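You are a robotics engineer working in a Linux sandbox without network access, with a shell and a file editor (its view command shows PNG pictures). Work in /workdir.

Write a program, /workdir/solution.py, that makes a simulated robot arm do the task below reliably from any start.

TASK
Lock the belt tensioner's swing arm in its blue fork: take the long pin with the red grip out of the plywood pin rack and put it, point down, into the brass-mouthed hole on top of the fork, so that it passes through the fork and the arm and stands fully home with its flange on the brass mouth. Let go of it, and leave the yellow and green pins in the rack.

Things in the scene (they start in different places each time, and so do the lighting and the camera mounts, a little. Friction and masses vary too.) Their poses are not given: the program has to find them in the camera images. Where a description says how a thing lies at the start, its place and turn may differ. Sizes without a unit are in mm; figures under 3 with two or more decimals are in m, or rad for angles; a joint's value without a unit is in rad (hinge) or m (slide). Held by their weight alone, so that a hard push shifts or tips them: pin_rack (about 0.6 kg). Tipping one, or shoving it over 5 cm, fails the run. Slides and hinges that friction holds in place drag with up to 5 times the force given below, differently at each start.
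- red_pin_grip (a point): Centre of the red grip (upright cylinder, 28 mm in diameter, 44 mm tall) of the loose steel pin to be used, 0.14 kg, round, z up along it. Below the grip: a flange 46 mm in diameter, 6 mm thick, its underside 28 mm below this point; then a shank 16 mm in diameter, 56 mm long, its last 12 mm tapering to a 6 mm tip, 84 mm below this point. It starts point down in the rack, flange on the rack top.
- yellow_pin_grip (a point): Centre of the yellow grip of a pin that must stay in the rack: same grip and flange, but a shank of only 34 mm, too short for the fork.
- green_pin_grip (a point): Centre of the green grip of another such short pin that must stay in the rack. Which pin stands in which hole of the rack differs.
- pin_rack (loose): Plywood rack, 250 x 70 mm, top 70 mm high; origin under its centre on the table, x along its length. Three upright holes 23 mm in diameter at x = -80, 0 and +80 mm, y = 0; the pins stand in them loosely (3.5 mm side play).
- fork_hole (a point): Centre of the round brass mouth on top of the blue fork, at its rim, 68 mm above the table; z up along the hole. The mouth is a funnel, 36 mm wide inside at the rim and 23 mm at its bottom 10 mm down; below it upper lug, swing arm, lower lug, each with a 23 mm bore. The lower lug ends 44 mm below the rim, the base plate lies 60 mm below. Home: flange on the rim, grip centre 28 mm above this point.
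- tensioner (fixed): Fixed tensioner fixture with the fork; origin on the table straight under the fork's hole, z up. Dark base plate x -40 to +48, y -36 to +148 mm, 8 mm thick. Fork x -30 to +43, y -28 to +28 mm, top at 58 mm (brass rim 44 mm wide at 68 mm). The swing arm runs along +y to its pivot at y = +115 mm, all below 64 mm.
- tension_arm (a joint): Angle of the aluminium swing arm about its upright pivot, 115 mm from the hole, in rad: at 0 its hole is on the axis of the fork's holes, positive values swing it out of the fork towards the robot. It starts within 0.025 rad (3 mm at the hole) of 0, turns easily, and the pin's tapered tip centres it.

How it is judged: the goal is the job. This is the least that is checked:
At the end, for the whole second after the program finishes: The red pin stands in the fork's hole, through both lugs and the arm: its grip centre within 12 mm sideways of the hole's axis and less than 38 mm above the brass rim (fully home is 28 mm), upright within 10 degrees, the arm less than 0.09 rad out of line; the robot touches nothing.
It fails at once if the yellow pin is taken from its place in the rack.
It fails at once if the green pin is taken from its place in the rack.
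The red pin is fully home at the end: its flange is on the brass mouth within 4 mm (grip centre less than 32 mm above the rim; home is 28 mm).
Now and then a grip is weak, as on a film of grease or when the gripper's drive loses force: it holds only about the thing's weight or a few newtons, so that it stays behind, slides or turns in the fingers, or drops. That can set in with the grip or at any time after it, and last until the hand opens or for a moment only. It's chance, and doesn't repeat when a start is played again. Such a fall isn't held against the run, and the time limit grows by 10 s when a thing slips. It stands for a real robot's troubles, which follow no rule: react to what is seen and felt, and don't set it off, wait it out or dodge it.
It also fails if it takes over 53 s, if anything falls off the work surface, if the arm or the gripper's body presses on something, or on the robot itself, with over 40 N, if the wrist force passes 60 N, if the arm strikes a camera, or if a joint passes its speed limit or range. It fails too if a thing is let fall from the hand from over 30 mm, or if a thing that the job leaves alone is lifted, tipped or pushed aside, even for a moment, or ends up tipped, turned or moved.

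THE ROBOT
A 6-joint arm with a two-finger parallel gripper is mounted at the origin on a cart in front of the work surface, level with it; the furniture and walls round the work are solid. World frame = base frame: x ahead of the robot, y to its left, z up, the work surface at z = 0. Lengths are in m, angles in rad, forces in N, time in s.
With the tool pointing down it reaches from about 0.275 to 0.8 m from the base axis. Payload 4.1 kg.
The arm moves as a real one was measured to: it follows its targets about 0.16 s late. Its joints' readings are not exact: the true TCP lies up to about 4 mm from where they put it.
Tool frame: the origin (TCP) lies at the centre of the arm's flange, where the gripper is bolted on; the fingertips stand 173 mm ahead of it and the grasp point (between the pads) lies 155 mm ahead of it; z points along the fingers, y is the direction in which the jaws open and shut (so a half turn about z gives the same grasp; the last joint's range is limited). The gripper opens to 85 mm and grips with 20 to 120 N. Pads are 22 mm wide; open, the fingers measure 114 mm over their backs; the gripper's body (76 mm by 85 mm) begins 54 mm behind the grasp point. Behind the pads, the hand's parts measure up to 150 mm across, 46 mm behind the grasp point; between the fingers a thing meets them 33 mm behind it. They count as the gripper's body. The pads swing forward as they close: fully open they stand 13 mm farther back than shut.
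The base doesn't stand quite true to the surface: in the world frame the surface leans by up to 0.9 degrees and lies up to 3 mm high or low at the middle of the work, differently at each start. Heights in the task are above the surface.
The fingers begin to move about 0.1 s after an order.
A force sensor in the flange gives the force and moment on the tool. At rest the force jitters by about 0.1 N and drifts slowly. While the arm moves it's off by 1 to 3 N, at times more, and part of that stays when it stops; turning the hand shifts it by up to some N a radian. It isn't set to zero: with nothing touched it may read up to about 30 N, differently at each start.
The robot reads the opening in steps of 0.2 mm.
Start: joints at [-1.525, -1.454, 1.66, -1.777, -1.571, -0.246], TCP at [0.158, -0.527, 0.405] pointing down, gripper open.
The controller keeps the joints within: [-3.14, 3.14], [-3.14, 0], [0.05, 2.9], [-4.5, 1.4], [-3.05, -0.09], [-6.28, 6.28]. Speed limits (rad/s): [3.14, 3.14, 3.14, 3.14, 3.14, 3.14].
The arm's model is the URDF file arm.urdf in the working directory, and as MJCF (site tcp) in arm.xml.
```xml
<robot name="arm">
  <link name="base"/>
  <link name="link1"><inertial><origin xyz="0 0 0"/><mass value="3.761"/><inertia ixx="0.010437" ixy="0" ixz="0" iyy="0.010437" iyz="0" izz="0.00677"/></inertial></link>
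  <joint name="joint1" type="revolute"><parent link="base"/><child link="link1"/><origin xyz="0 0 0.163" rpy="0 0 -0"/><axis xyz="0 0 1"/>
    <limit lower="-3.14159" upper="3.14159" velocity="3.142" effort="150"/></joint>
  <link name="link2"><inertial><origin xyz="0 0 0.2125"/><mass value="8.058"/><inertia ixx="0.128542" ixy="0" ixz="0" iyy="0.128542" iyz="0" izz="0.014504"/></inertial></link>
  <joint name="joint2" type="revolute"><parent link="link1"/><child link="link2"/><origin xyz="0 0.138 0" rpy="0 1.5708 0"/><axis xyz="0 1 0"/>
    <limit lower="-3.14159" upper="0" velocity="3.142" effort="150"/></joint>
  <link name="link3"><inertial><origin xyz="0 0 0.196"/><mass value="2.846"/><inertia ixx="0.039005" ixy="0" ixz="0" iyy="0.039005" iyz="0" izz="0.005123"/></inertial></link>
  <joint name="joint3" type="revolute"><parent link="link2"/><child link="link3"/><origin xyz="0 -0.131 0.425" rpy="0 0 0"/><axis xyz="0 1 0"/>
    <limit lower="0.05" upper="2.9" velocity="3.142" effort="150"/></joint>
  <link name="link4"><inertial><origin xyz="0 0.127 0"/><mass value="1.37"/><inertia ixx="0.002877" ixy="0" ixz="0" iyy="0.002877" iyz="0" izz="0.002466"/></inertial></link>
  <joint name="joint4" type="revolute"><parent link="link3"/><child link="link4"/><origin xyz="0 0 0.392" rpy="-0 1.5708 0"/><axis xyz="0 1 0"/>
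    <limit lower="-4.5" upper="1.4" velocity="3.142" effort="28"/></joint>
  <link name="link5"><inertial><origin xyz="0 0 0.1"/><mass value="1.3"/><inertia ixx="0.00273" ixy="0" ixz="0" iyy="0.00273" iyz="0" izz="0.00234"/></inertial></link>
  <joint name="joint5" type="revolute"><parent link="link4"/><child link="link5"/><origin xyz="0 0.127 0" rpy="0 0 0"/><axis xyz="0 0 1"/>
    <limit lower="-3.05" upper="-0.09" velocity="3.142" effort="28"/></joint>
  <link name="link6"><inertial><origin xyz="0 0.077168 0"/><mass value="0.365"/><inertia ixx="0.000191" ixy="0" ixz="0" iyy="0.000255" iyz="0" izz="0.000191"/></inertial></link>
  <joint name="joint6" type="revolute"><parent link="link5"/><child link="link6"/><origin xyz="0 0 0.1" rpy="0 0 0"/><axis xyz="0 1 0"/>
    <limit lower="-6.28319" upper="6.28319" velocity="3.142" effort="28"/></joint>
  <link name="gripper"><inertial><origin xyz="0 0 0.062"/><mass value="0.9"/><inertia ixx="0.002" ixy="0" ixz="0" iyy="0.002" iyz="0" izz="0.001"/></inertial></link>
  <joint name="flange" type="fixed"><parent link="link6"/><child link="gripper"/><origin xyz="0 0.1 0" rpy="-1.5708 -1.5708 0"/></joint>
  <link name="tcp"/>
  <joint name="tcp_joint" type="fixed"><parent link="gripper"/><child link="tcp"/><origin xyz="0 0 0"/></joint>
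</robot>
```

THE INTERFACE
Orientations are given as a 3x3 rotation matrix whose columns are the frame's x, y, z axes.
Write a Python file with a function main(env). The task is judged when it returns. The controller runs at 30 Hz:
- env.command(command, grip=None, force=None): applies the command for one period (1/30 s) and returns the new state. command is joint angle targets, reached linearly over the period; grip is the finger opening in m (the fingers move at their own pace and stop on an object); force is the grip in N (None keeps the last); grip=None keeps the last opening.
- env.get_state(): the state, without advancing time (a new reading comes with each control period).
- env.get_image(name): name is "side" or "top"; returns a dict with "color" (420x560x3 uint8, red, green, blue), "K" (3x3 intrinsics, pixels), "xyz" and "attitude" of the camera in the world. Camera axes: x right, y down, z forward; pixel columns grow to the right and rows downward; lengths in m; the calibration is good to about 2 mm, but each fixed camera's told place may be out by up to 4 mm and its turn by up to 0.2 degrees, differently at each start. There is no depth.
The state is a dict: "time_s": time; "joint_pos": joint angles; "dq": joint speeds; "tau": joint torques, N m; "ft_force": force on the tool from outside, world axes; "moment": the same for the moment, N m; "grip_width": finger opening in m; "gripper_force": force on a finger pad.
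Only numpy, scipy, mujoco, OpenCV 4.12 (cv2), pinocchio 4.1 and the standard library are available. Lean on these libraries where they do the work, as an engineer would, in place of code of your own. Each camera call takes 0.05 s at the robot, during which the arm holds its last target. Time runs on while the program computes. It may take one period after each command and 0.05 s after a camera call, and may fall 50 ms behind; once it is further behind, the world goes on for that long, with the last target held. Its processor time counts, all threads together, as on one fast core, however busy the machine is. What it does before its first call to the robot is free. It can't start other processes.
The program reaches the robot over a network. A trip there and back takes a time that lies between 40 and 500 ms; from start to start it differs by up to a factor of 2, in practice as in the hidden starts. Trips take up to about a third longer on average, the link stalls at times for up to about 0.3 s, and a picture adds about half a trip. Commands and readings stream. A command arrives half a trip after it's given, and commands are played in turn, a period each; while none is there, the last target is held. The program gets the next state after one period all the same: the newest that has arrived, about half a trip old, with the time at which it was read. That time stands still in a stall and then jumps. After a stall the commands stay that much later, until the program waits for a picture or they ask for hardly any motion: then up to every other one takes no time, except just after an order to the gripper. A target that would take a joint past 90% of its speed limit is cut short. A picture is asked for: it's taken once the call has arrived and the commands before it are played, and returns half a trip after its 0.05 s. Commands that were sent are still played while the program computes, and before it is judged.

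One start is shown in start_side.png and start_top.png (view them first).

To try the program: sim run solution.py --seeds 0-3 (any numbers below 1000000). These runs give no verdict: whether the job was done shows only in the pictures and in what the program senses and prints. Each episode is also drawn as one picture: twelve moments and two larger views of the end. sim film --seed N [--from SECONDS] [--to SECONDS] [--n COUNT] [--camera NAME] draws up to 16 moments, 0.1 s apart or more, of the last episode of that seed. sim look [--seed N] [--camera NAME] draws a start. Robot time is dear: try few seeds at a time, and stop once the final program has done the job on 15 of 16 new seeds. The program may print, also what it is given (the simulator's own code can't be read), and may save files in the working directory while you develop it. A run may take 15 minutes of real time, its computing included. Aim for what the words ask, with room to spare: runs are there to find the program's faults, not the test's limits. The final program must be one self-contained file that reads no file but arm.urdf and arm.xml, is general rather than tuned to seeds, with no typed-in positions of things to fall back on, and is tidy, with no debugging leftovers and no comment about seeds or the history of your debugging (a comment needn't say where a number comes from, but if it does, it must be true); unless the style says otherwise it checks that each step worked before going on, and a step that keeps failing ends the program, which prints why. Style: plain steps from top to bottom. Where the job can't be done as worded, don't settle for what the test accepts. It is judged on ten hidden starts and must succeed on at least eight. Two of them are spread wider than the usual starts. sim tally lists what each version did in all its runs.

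View /workdir/start_side.png

View /workdir/start_top.png

```bash
cd /workdir; ls -la; cat arm.xml; sim --help; nproc
```

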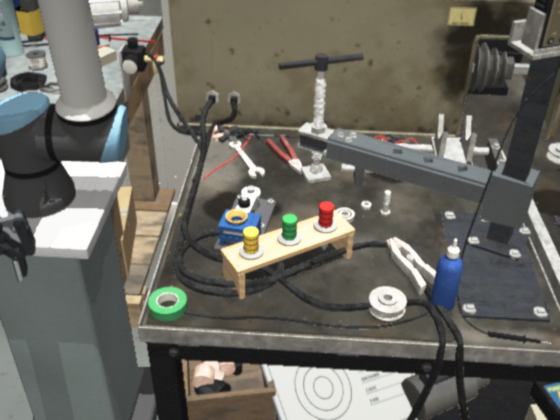

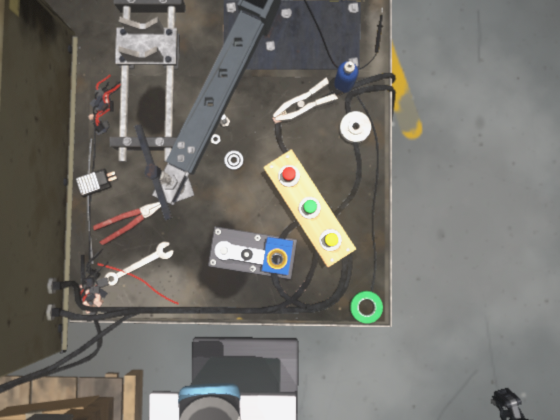

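```text
total 608
drwxr-xr-x  3 agent agent   4096 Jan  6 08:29 .
drwxr-xr-x 23 root  root    4096 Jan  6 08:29 ..
-rw-r--r--  1 agent agent   2848 Jan  1  1970 arm.urdf
-rw-r--r--  1 agent agent   1903 Jan  1  1970 arm.xml
drwxr-xr-x  2 agent agent   4096 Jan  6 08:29 pics
-rw-r--r--  1 agent agent 332479 Jan  1  1970 start_side.png
-rw-r--r--  1 agent agent 265001 Jan  1  1970 start_top.png
<mujoco model="arm">
  <compiler angle="radian" eulerseq="XYZ"/>
  <worldbody>
    <body name="link1" pos="0 0 0.163" euler="0 0 -0">
      <joint name="joint1" axis="0 0 1" range="-3.14159 3.14159" armature="2.92"/>
      <inertial pos="0 0 0" mass="3.761" fullinertia="0.010437 0.010437 0.00677 0 0 0"/>
      <body name="link2" pos="0 0.138 0" euler="0 1.5708 0">
        <joint name="joint2" axis="0 1 0" range="-3.14159 0" armature="2.92"/>
        <inertial pos="0 0 0.2125" mass="8.058" fullinertia="0.128542 0.128542 0.014504 0 0 0"/>
        <body name="link3" pos="0 -0.131 0.425" euler="0 0 0">
          <joint name="joint3" axis="0 1 0" range="0.05 2.9" armature="2.59"/>
          <inertial pos="0 0 0.196" mass="2.846" fullinertia="0.039005 0.039005 0.005123 0 0 0"/>
          <body name="link4" pos="0 0 0.392" euler="-0 1.5708 0">
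            <joint name="joint4" axis="0 1 0" range="-4.5 1.4" armature="0.302"/>
            <inertial pos="0 0.127 0" mass="1.37" fullinertia="0.002877 0.002877 0.002466 0 0 0"/>
            <body name="link5" pos="0 0.127 0" euler="0 0 0">
              <joint name="joint5" axis="0 0 1" range="-3.05 -0.09" armature="0.297"/>
              <inertial pos="0 0 0.1" mass="1.3" fullinertia="0.00273 0.00273 0.00234 0 0 0"/>
              <body name="link6" pos="0 0 0.1" euler="0 0 0">
                <joint name="joint6" axis="0 1 0" range="-6.28319 6.28319" armature="0.292"/>
                <inertial pos="0 0.077168 0" mass="0.365" fullinertia="0.000191 0.000255 0.000191 0 0 0"/>
                <body name="gripper" pos="0 0.1 0" euler="-1.5708 -1.5708 0">
                  <inertial pos="0 0 0.062" mass="0.9" diaginertia="0.002 0.002 0.001"/>
                  <site name="tcp" pos="0 0 0"/>
                </body>
              </body>
            </body>
          </body>
        </body>
      </body>
    </body>
  </worldbody>
</mujoco>usage: sim [-h] {run,look,film,tally} ...

positional arguments:
  {run,look,film,tally}

options:
  -h, --help            show this help message and exit
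4
```

```bash
cd /workdir; sim run -h; sim look -h; sim film -h; for s in 1 2 3 4 5 6 7 8; do sim look --seed $s; done; ls pics
```

```text
usage: sim run [-h] [--seeds SEEDS] [--film] program

positional arguments:
  program

options:
  -h, --help     show this help message and exit
  --seeds SEEDS
  --film
usage: sim look [-h] [--seed SEED] [--camera CAMERA]

options:
  -h, --help       show this help message and exit
  --seed SEED
  --camera CAMERA
usage: sim film [-h] [--seed SEED] [--from START] [--to STOP] [--n N]
                [--camera CAMERA]

options:
  -h, --help       show this help message and exit
  --seed SEED
  --from START
  --to STOP
  --n N
  --camera CAMERA
picture: /workdir/pics/look_1.png
picture: /workdir/pics/look_2.png
picture: /workdir/pics/look_3.png
picture: /workdir/pics/look_4.png
picture: /workdir/pics/look_5.png
picture: /workdir/pics/look_6.png
picture: /workdir/pics/look_7.png
picture: /workdir/pics/look_8.png
look_1.png
look_2.png
look_3.png
look_4.png
look_5.png
look_6.png
look_7.png
look_8.png
```

```bash
cd /workdir; python3 -c "
import cv2,numpy as np
I=[cv2.imread(f'pics/look_{i}.png') for i in range(1,9)]
print(I[0].shape)
cv2.imwrite('/tmp/a.png',np.vstack(I[:4]));cv2.imwrite('/tmp/b.png',np.vstack(I[4:]))"
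```

View /tmp/a.png

View /tmp/b.png

```text
(420, 560, 3)
```

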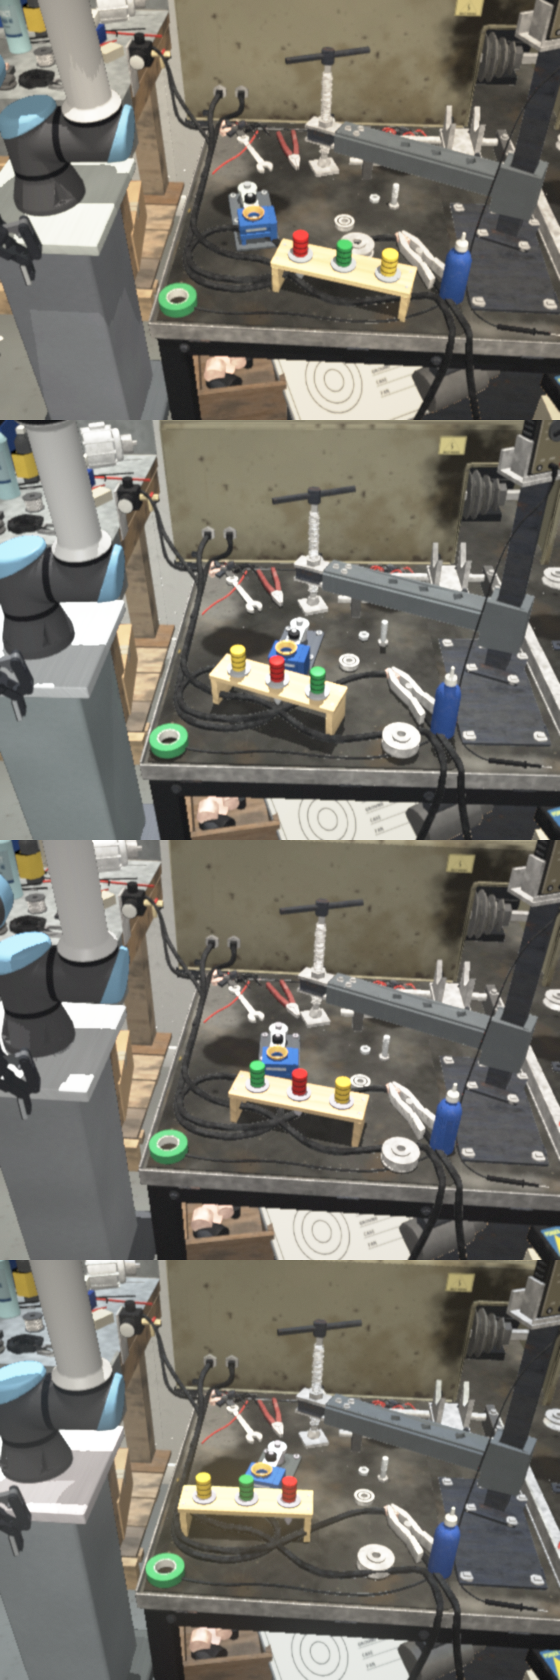

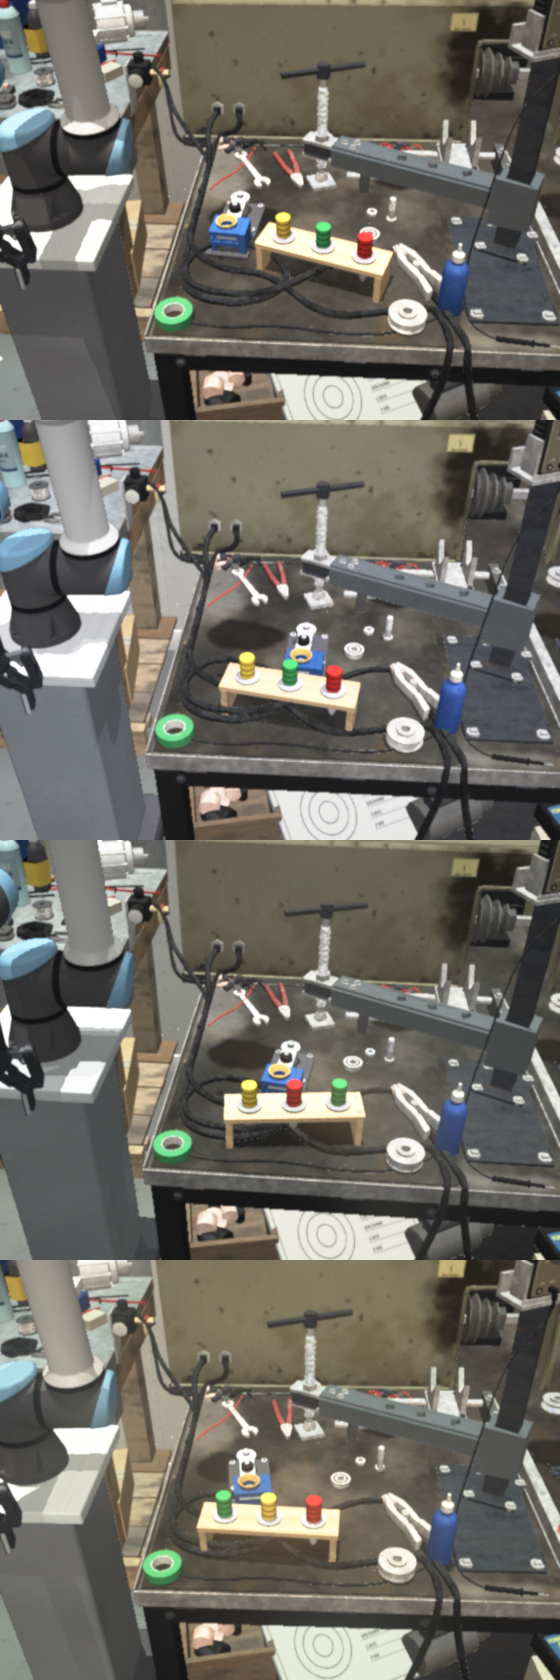

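```bash
cd /workdir; mkdir -p data; cat > probe.py <<'E'
import pickle, time, numpy as np, glob
def main(env):
    s0=env.get_state()
    d={n:env.get_image(n) for n in ("top","side")}
    s1=env.get_state()
    ts=[env.command(s0["joint_pos"])["time_s"] for _ in range(12)]
    k=len(glob.glob("/workdir/data/p*.pkl"))
    import os
    pickle.dump(d,open(f"/workdir/data/p{int(abs(d['top']['xyz'][0])*1e7)}.pkl","wb"))
    print(s0, s1["time_s"], np.round(ts,3))
    for n in d: print(n,d[n]["K"].tolist(),d[n]["xyz"],np.round(d[n]["attitude"],3).tolist(), d[n].keys())
E
sim run probe.py --seeds 0-5; ls data; for s in $(seq 10 25); do sim look --seed $s --camera top >/dev/null; done; ls pics
```

```text
seed 0: ran (2.54 s)
  peaks (forces smoothed over 0.04 s; joint_speed as a share of its limit): {'wrist_N': 0.02, 'joint_speed': 0.0}
  printed:
    {'time_s': 0.0, 'joint_pos': array([-1.525104, -1.4535  ,  1.660008, -1.777296, -1.5708  , -0.24612 ]), 'dq': array([ 0.00038487, -0.00024245, -0.00107582,  0.00040989, -0.00104622,
           -0.00022953]), 'tau': array([-1.17934012e-01, -2.75234085e+01, -2.26999652e+01, -2.53711859e+00,
           -7.56106173e-03,  5.85849279e-03]), 'ft_force': array([  9.78860158,  18.52922881, -31.01831109]), 'moment': array([ 0.62106809, -0.03921522,  0.17325624]), 'gripper_force': 0.0, 'grip_width': 0.085428} 0.6333 [0.642 0.675 0.7   0.717 0.8   0.825 0.858 0.9   0.917 0.95  0.975 1.008]
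    top [[633.0538822449456, 0.0, 270.1655156875191], [0.0, 633.0538822449456, 209.17828376314355], [0.0, 0.0, 1.0]] [ 0.4580011  -0.11205555  1.39977723] [[0.004, -0.998, 0.063], [-1.0, -0.004, 0.007], [-0.007, -0.063, -0.998]] dict_keys(['color', 'K', 'xyz', 'attitude'])
    side [[682.3944296352748, 0.0, 281.4007659018907], [0.0, 682.3944296352748, 216.2089622244012], [0.0, 0.0, 1.0]] [ 0.58656122 -1.18224934  0.85958043] [[0.999, 0.014, -0.049], [0.047, -0.589, 0.807], [-0.018, -0.808, -0.589]] dict_keys(['color', 'K', 'xyz', 'attitude'])
seed 1: ran (2.23 s)
  peaks (forces smoothed over 0.04 s; joint_speed as a share of its limit): {'wrist_N': 0.02, 'joint_speed': 0.0}
  printed:
    {'time_s': 0.0, 'joint_pos': array([-1.525104, -1.4535  ,  1.659996, -1.777308, -1.5708  , -0.246096]), 'dq': array([-0.00023051,  0.00012851, -0.00097964,  0.00023804,  0.00067895,
            0.00059359]), 'tau': array([ 3.74398747e-01, -2.78747249e+01, -2.26403703e+01, -2.52095380e+00,
            2.87413625e-02,  1.34262543e-02]), 'ft_force': array([  2.68071886, -17.86727307,  -8.00396324]), 'moment': array([ 0.04696291, -0.00810892,  0.04379971]), 'gripper_force': 0.0, 'grip_width': 0.085428} 0.375 [0.433 0.467 0.483 0.517 0.567 0.592 0.633 0.667 0.7   0.725 0.767 0.792]
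    top [[633.0538822449456, 0.0, 270.1655156875191], [0.0, 633.0538822449456, 209.17828376314355], [0.0, 0.0, 1.0]] [ 0.4772067  -0.1106693   1.39473523] [[-0.019, -0.999, 0.027], [-1.0, 0.019, -0.009], [0.008, -0.027, -1.0]] dict_keys(['color', 'K', 'xyz', 'attitude'])
    side [[682.3944296352748, 0.0, 281.4007659018907], [0.0, 682.3944296352748, 216.2089622244012], [0.0, 0.0, 1.0]] [ 0.61490868 -1.16910497  0.88849812] [[0.997, 0.027, -0.068], [0.07, -0.619, 0.782], [-0.021, -0.785, -0.619]] dict_keys(['color', 'K', 'xyz', 'attitude'])
seed 2: ran (2.5 s)
  peaks (forces smoothed over 0.04 s; joint_speed as a share of its limit): {'wrist_N': 0.02, 'joint_speed': 0.0}
  printed:
    {'time_s': 0.0, 'joint_pos': array([-1.525092, -1.4535  ,  1.660008, -1.777296, -1.570812, -0.246096]), 'dq': array([-5.02299829e-04, -4.24637838e-04, -7.70121295e-05,  9.23935824e-04,
           -3.46010829e-04, -5.71351762e-04]), 'tau': array([-2.33583635e-01, -2.74804684e+01, -2.27116392e+01, -2.54052517e+00,
           -1.12240079e-02, -1.04148863e-02]), 'ft_force': array([ -0.73441164,  -6.6417902 , -26.67305166]), 'moment': array([ 0.13738478, -0.40448261,  0.09788325]), 'gripper_force': 0.0, 'grip_width': 0.085428} 0.5917 [0.625 0.65  0.667 0.733 0.758 0.792 0.825 0.867 0.9   0.908 0.942 0.992]
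    top [[633.0538822449456, 0.0, 270.1655156875191], [0.0, 633.0538822449456, 209.17828376314355], [0.0, 0.0, 1.0]] [ 0.4406572  -0.13316436  1.41981359] [[-0.029, -0.998, 0.063], [-0.999, 0.03, 0.013], [-0.015, -0.062, -0.998]] dict_keys(['color', 'K', 'xyz', 'attitude'])
    side [[682.3944296352748, 0.0, 281.4007659018907], [0.0, 682.3944296352748, 216.2089622244012], [0.0, 0.0, 1.0]] [ 0.60607294 -1.18525467  0.87200257] [[0.999, 0.022, -0.049], [0.053, -0.582, 0.812], [-0.011, -0.813, -0.582]] dict_keys(['color', 'K', 'xyz', 'attitude'])
seed 3: ran (2.26 s)
  peaks (forces smoothed over 0.04 s; joint_speed as a share of its limit): {'wrist_N': 0.02, 'joint_speed': 0.0}
  printed:
    {'time_s': 0.0, 'joint_pos': array([-1.525092, -1.4535  ,  1.659996, -1.777296, -1.570788, -0.246096]), 'dq': array([-0.00090815,  0.00018322, -0.00045512,  0.00127859, -0.00152743,
           -0.00025308]), 'tau': array([-4.70184798e-01, -2.77597018e+01, -2.26732063e+01, -2.51304694e+00,
           -2.37690511e-02, -2.01592406e-03]), 'ft_force': array([8.80756167, 0.11610731, 1.11847033]), 'moment': array([-0.01277626, -0.11291281,  0.07593072]), 'gripper_force': 0.0, 'grip_width': 0.085428} 0.4167 [0.45  0.483 0.517 0.55  0.583 0.608 0.65  0.683 0.717 0.742 0.783 0.817]
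    top [[633.0538822449456, 0.0, 270.1655156875191], [0.0, 633.0538822449456, 209.17828376314355], [0.0, 0.0, 1.0]] [ 0.43882921 -0.12504126  1.41244996] [[-0.012, -0.998, 0.062], [-1.0, 0.013, 0.008], [-0.009, -0.062, -0.998]] dict_keys(['color', 'K', 'xyz', 'attitude'])
    side [[682.3944296352748, 0.0, 281.4007659018907], [0.0, 682.3944296352748, 216.2089622244012], [0.0, 0.0, 1.0]] [ 0.5729484  -1.18325477  0.87356593] [[0.997, 0.067, -0.027], [0.061, -0.597, 0.8], [0.037, -0.8, -0.599]] dict_keys(['color', 'K', 'xyz', 'attitude'])
seed 4: ran (2.49 s)
  peaks (forces smoothed over 0.04 s; joint_speed as a share of its limit): {'wrist_N': 0.03, 'joint_speed': 0.0}
  printed:
    {'time_s': 0.0, 'joint_pos': array([-1.525092, -1.4535  ,  1.660008, -1.777296, -1.5708  , -0.246096]), 'dq': array([-5.44832857e-05,  4.44125405e-04, -5.89438667e-05, -2.91304124e-04,
           -3.34037334e-04, -2.05766713e-04]), 'tau': array([ 3.05618665e-01, -2.79767014e+01, -2.26406072e+01, -2.51431113e+00,
           -4.31773321e-03, -7.92878139e-03]), 'ft_force': array([-22.0918743 ,  -1.98555646,  -6.60323084]), 'moment': array([-0.10609899,  0.60745647,  0.18280403]), 'gripper_force': 0.0, 'grip_width': 0.085428} 0.575 [0.633 0.667 0.7   0.733 0.767 0.792 0.825 0.858 0.892 0.933 0.95  0.958]
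    top [[633.0538822449456, 0.0, 270.1655156875191], [0.0, 633.0538822449456, 209.17828376314355], [0.0, 0.0, 1.0]] [ 0.47394164 -0.10963136  1.39508744] [[-0.032, -0.998, 0.057], [-0.999, 0.031, -0.011], [0.01, -0.057, -0.998]] dict_keys(['color', 'K', 'xyz', 'attitude'])
    side [[682.3944296352748, 0.0, 281.4007659018907], [0.0, 682.3944296352748, 216.2089622244012], [0.0, 0.0, 1.0]] [ 0.60084409 -1.16551479  0.89442128] [[0.998, 0.048, -0.047], [0.066, -0.607, 0.792], [0.009, -0.793, -0.609]] dict_keys(['color', 'K', 'xyz', 'attitude'])
seed 5: ran (2.63 s)
  peaks (forces smoothed over 0.04 s; joint_speed as a share of its limit): {'wrist_N': 0.03, 'joint_speed': 0.0}
  printed:
    {'time_s': 0.0, 'joint_pos': array([-1.525092, -1.4535  ,  1.660008, -1.777308, -1.5708  , -0.246108]), 'dq': array([ 0.00025082,  0.00092997, -0.00111863, -0.00054387, -0.00035704,
            0.00012992]), 'tau': array([-2.00850737e-01, -2.74164975e+01, -2.27439007e+01, -2.53229843e+00,
           -2.37006385e-02,  6.72794447e-03]), 'ft_force': array([  4.12175799, -21.75102173,  -4.29577819]), 'moment': array([-1.48159533, -0.14982541, -0.66990728]), 'gripper_force': 0.0, 'grip_width': 0.085428} 0.75 [0.775 0.808 0.842 0.875 0.908 0.942 0.983 1.008 1.05  1.083 1.092 1.125]
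    top [[633.0538822449456, 0.0, 270.1655156875191], [0.0, 633.0538822449456, 209.17828376314355], [0.0, 0.0, 1.0]] [ 0.43585625 -0.13108072  1.42009652] [[-0.019, -0.997, 0.071], [-1.0, 0.019, 0.009], [-0.01, -0.071, -0.997]] dict_keys(['color', 'K', 'xyz', 'attitude'])
    side [[682.3944296352748, 0.0, 281.4007659018907], [0.0, 682.3944296352748, 216.2089622244012], [0.0, 0.0, 1.0]] [ 0.6161589  -1.19099682  0.85884397] [[0.997, 0.03, -0.07], [0.074, -0.579, 0.812], [-0.016, -0.815, -0.58]] dict_keys(['color', 'K', 'xyz', 'attitude'])
seed 0 drawn, picture: /workdir/pics/film_6_0.png
seed 1 drawn, picture: /workdir/pics/film_6_1.png
seed 2 drawn, picture: /workdir/pics/film_6_2.png
seed 3 drawn, picture: /workdir/pics/film_6_3.png
seed 4 drawn, picture: /workdir/pics/film_6_4.png
seed 5 drawn, picture: /workdir/pics/film_6_5.png
6 run
p4358562.pkl
p4388292.pkl
p4406572.pkl
p4580010.pkl
p4739416.pkl
p4772066.pkl
film_6_0.png
film_6_1.png
film_6_2.png
film_6_3.png
film_6_4.png
film_6_5.png
look_1.png
look_10.png
look_11.png
look_12.png
look_13.png
look_14.png
look_15.png
look_16.png
look_17.png
look_18.png
look_19.png
look_2.png
look_20.png
look_21.png
look_22.png
look_23.png
look_24.png
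look_3.png
look_4.png
look_5.png
look_6.png
look_7.png
look_8.png
look_9.png
```

```bash
cd /workdir; ls -lt pics | head -30; python3 -c "
import cv2,numpy as np,glob,pickle
I=[cv2.imread(f'pics/look_{i}.png')[60:350,130:420] for i in range(9,25)]
cv2.imwrite('/tmp/a.png',np.vstack([np.hstack(I[i:i+4]) for i in range(0,16,4)]))
D=[pickle.load(open(f,'rb')) for f in sorted(glob.glob('data/p*'))]
rows=[]
for d in D[:3]:
  rows.append(np.hstack([cv2.resize(d['top']['color'][140:300,200:380,::-1],None,fx=4,fy=4,interpolation=cv2.INTER_NEAREST),cv2.resize(d['side']['color'][160:320,190:400,::-1],None,fx=4,fy=4,interpolation=cv2.INTER_NEAREST)]))
cv2.imwrite('/tmp/b.png',np.vstack(rows))
"
```

View /tmp/a.png

View /tmp/b.png

```text
total 11572
-rw-r--r-- 1 agent agent 262598 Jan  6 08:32 look_24.png
-rw-r--r-- 1 agent agent 262893 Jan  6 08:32 look_23.png
-rw-r--r-- 1 agent agent 268337 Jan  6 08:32 look_22.png
-rw-r--r-- 1 agent agent 270222 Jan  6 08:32 look_21.png
-rw-r--r-- 1 agent agent 262526 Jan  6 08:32 look_20.png
-rw-r--r-- 1 agent agent 264937 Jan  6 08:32 look_19.png
-rw-r--r-- 1 agent agent 263192 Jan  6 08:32 look_18.png
-rw-r--r-- 1 agent agent 266100 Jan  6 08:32 look_17.png
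-rw-r--r-- 1 agent agent 259565 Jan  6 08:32 look_16.png
-rw-r--r-- 1 agent agent 265374 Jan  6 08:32 look_15.png
-rw-r--r-- 1 agent agent 260264 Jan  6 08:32 look_14.png
-rw-r--r-- 1 agent agent 270467 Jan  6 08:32 look_13.png
-rw-r--r-- 1 agent agent 259568 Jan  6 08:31 look_12.png
-rw-r--r-- 1 agent agent 265273 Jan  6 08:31 look_11.png
-rw-r--r-- 1 agent agent 272071 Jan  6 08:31 look_10.png
-rw-r--r-- 1 agent agent 263138 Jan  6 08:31 look_9.png
-rw-r--r-- 1 agent agent 858380 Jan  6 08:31 film_6_5.png
-rw-r--r-- 1 agent agent 868532 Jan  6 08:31 film_6_4.png
-rw-r--r-- 1 agent agent 778446 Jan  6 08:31 film_6_3.png
-rw-r--r-- 1 agent agent 825391 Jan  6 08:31 film_6_2.png
-rw-r--r-- 1 agent agent 831695 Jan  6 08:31 film_6_1.png
-rw-r--r-- 1 agent agent 766896 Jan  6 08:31 film_6_0.png
-rw-r--r-- 1 agent agent 320806 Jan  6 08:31 look_8.png
-rw-r--r-- 1 agent agent 325589 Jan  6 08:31 look_7.png
-rw-r--r-- 1 agent agent 328041 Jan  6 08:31 look_6.png
-rw-r--r-- 1 agent agent 333146 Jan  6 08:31 look_5.png
-rw-r--r-- 1 agent agent 321865 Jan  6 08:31 look_4.png
-rw-r--r-- 1 agent agent 326368 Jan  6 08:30 look_3.png
-rw-r--r-- 1 agent agent 328760 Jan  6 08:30 look_2.png
```

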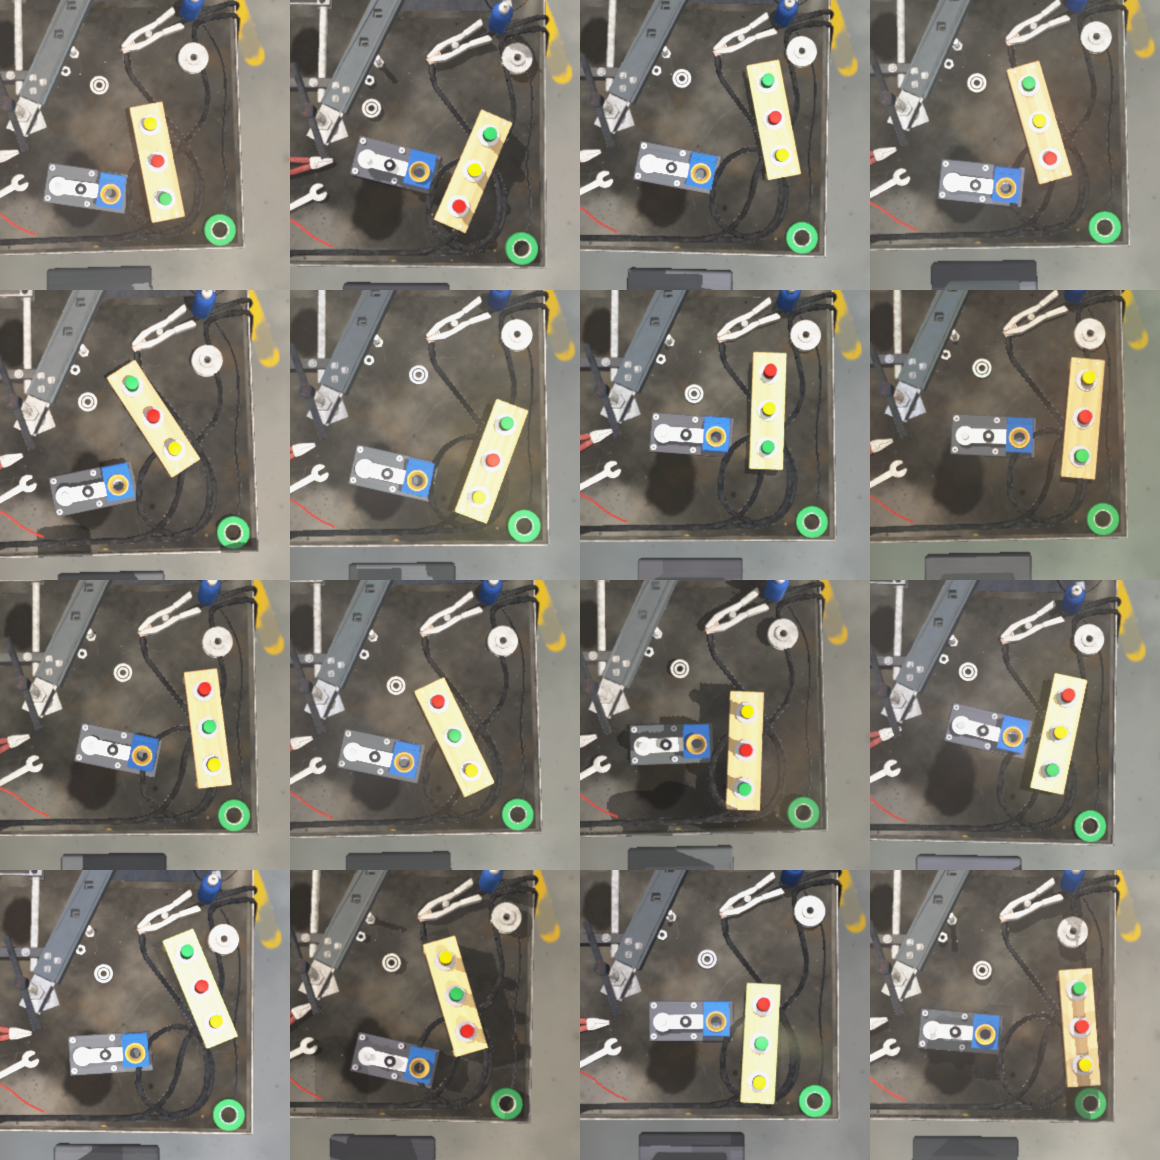

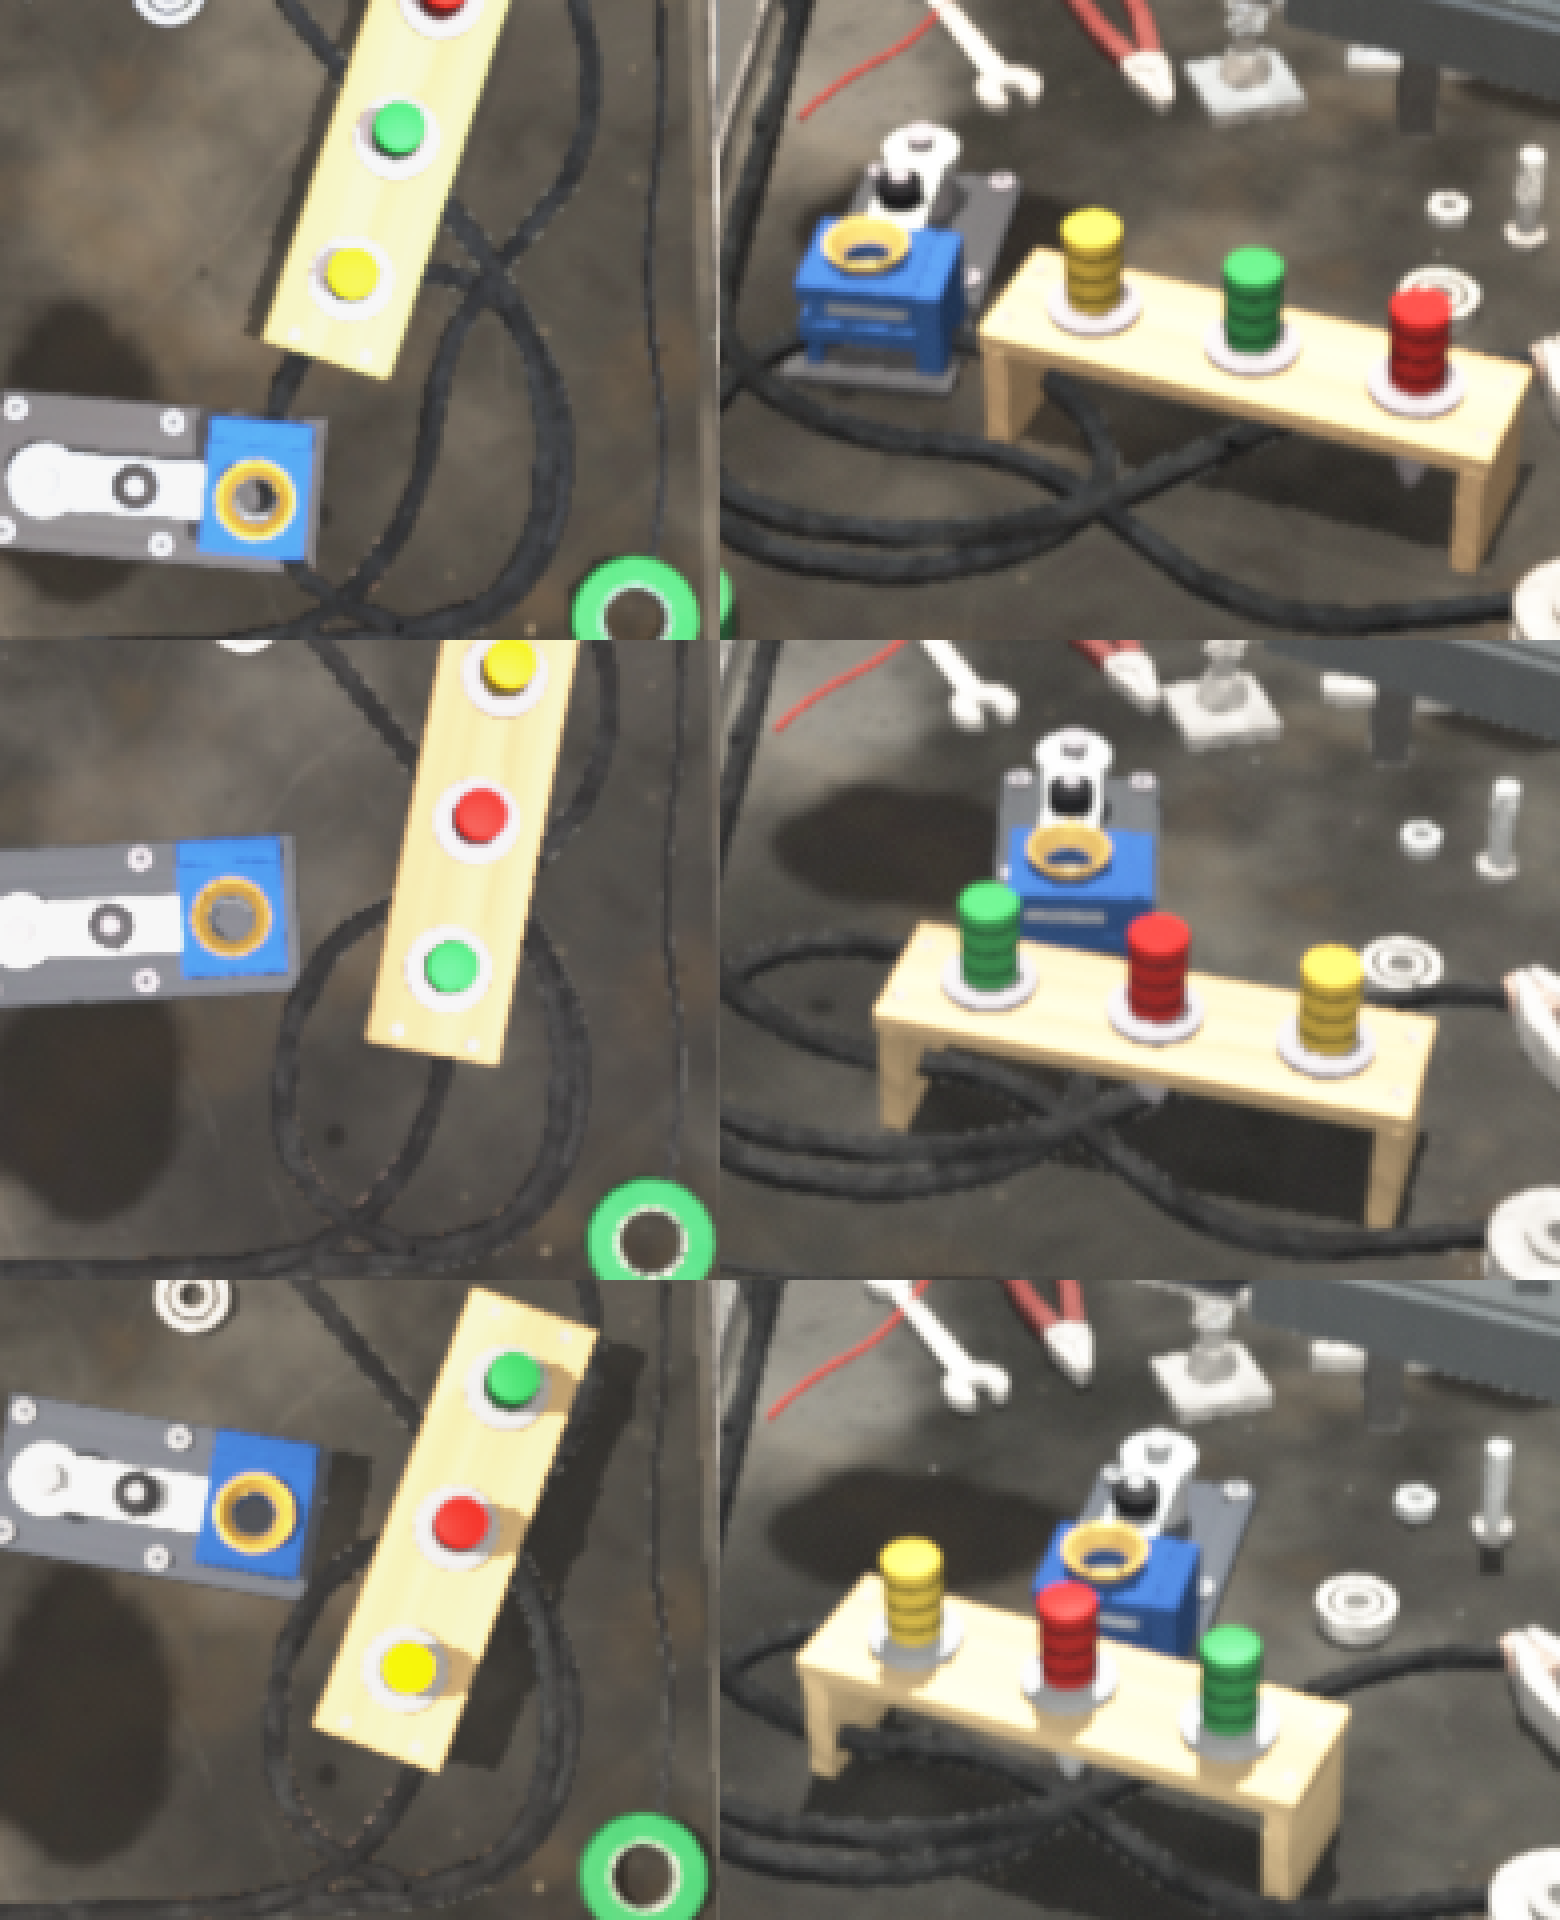

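```bash
cd /workdir; cat > /tmp/v.py <<'E'
import cv2,numpy as np,glob,pickle,mujoco
m=mujoco.MjModel.from_xml_path('arm.xml');d=mujoco.MjData(m);d.qpos[:]=[-1.525, -1.454, 1.66, -1.777, -1.571, -0.246];mujoco.mj_forward(m,d);print(d.site_xpos,d.site_xmat.reshape(3,3).round(3))
D=pickle.load(open('data/p4580010.pkl','rb'))
def tri(a,b):
    A=np.zeros((3,3));B=np.zeros(3)
    for c,p in((D['top'],a),(D['side'],b)):
        r=c['attitude']@np.linalg.solve(c['K'],[*p,1]);r/=np.linalg.norm(r);P=np.eye(3)-np.outer(r,r);A+=P;B+=P@c['xyz']
    return np.linalg.solve(A,B).round(3)
for n,a,b in[('T',(152,170),(321,61)),('T1',(140,135),(362,57)),('T2',(166,212),(280,65)),('beam',(180,165),(335,135)),('beam2',(255,10),(490,172)),('bottle',(350,66),(455,242)),('tape',(366,306),(168,299)),('hole',(277,258),(236,216)),('red',(289,174),(326,207))]: print(n,tri(a,b))
def gnd(p,z=0):
    c=D['top'];r=c['attitude']@np.linalg.solve(c['K'],[*p,1]);return (c['xyz']+r*(z-c['xyz'][2])/r[2]).round(3)
print(gnd((390,324)),gnd((70,322)),gnd((390,0)))
I=[cv2.imread(f'pics/look_{i}.png')[...,::-1] for i in list(range(9,25))+list(range(1,9))]
out=[]
for im in I:
    f=im.astype(np.float32);R,G,B=f[...,0],f[...,1],f[...,2]
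    red=(R-np.maximum(G,B))/(R+20); blue=(B-R)/(B+20); br=(np.minimum(R,G*1.3)-B)/(R+20)
    o=np.dstack([blue>.4,br>.25,red>.38]).astype(np.uint8)*255
    out.append(o[100:340,80:460])
cv2.imwrite('/tmp/a.png',np.vstack([np.hstack(out[i:i+4]) for i in range(0,24,4)]))
E
python3 /tmp/v.py
```

View /tmp/a.png

```text
[[ 0.1582519  -0.52656573  0.40494047]] [[ 0.288 -0.958 -0.   ]
 [-0.958 -0.288 -0.   ]
 [ 0.     0.    -1.   ]]
T [0.595 0.101 0.307]
T1 [0.668 0.124 0.304]
T2 [0.518 0.075 0.31 ]
beam [0.626 0.076 0.153]
beam2 [ 0.926 -0.071  0.162]
bottle [ 0.826 -0.263  0.14 ]
tape [ 0.335 -0.309  0.038]
hole [ 0.437 -0.118  0.082]
red [ 0.609 -0.141  0.122]
[ 0.296 -0.366  0.   ] [0.297 0.336 0.   ] [ 1.022 -0.371  0.   ]
```

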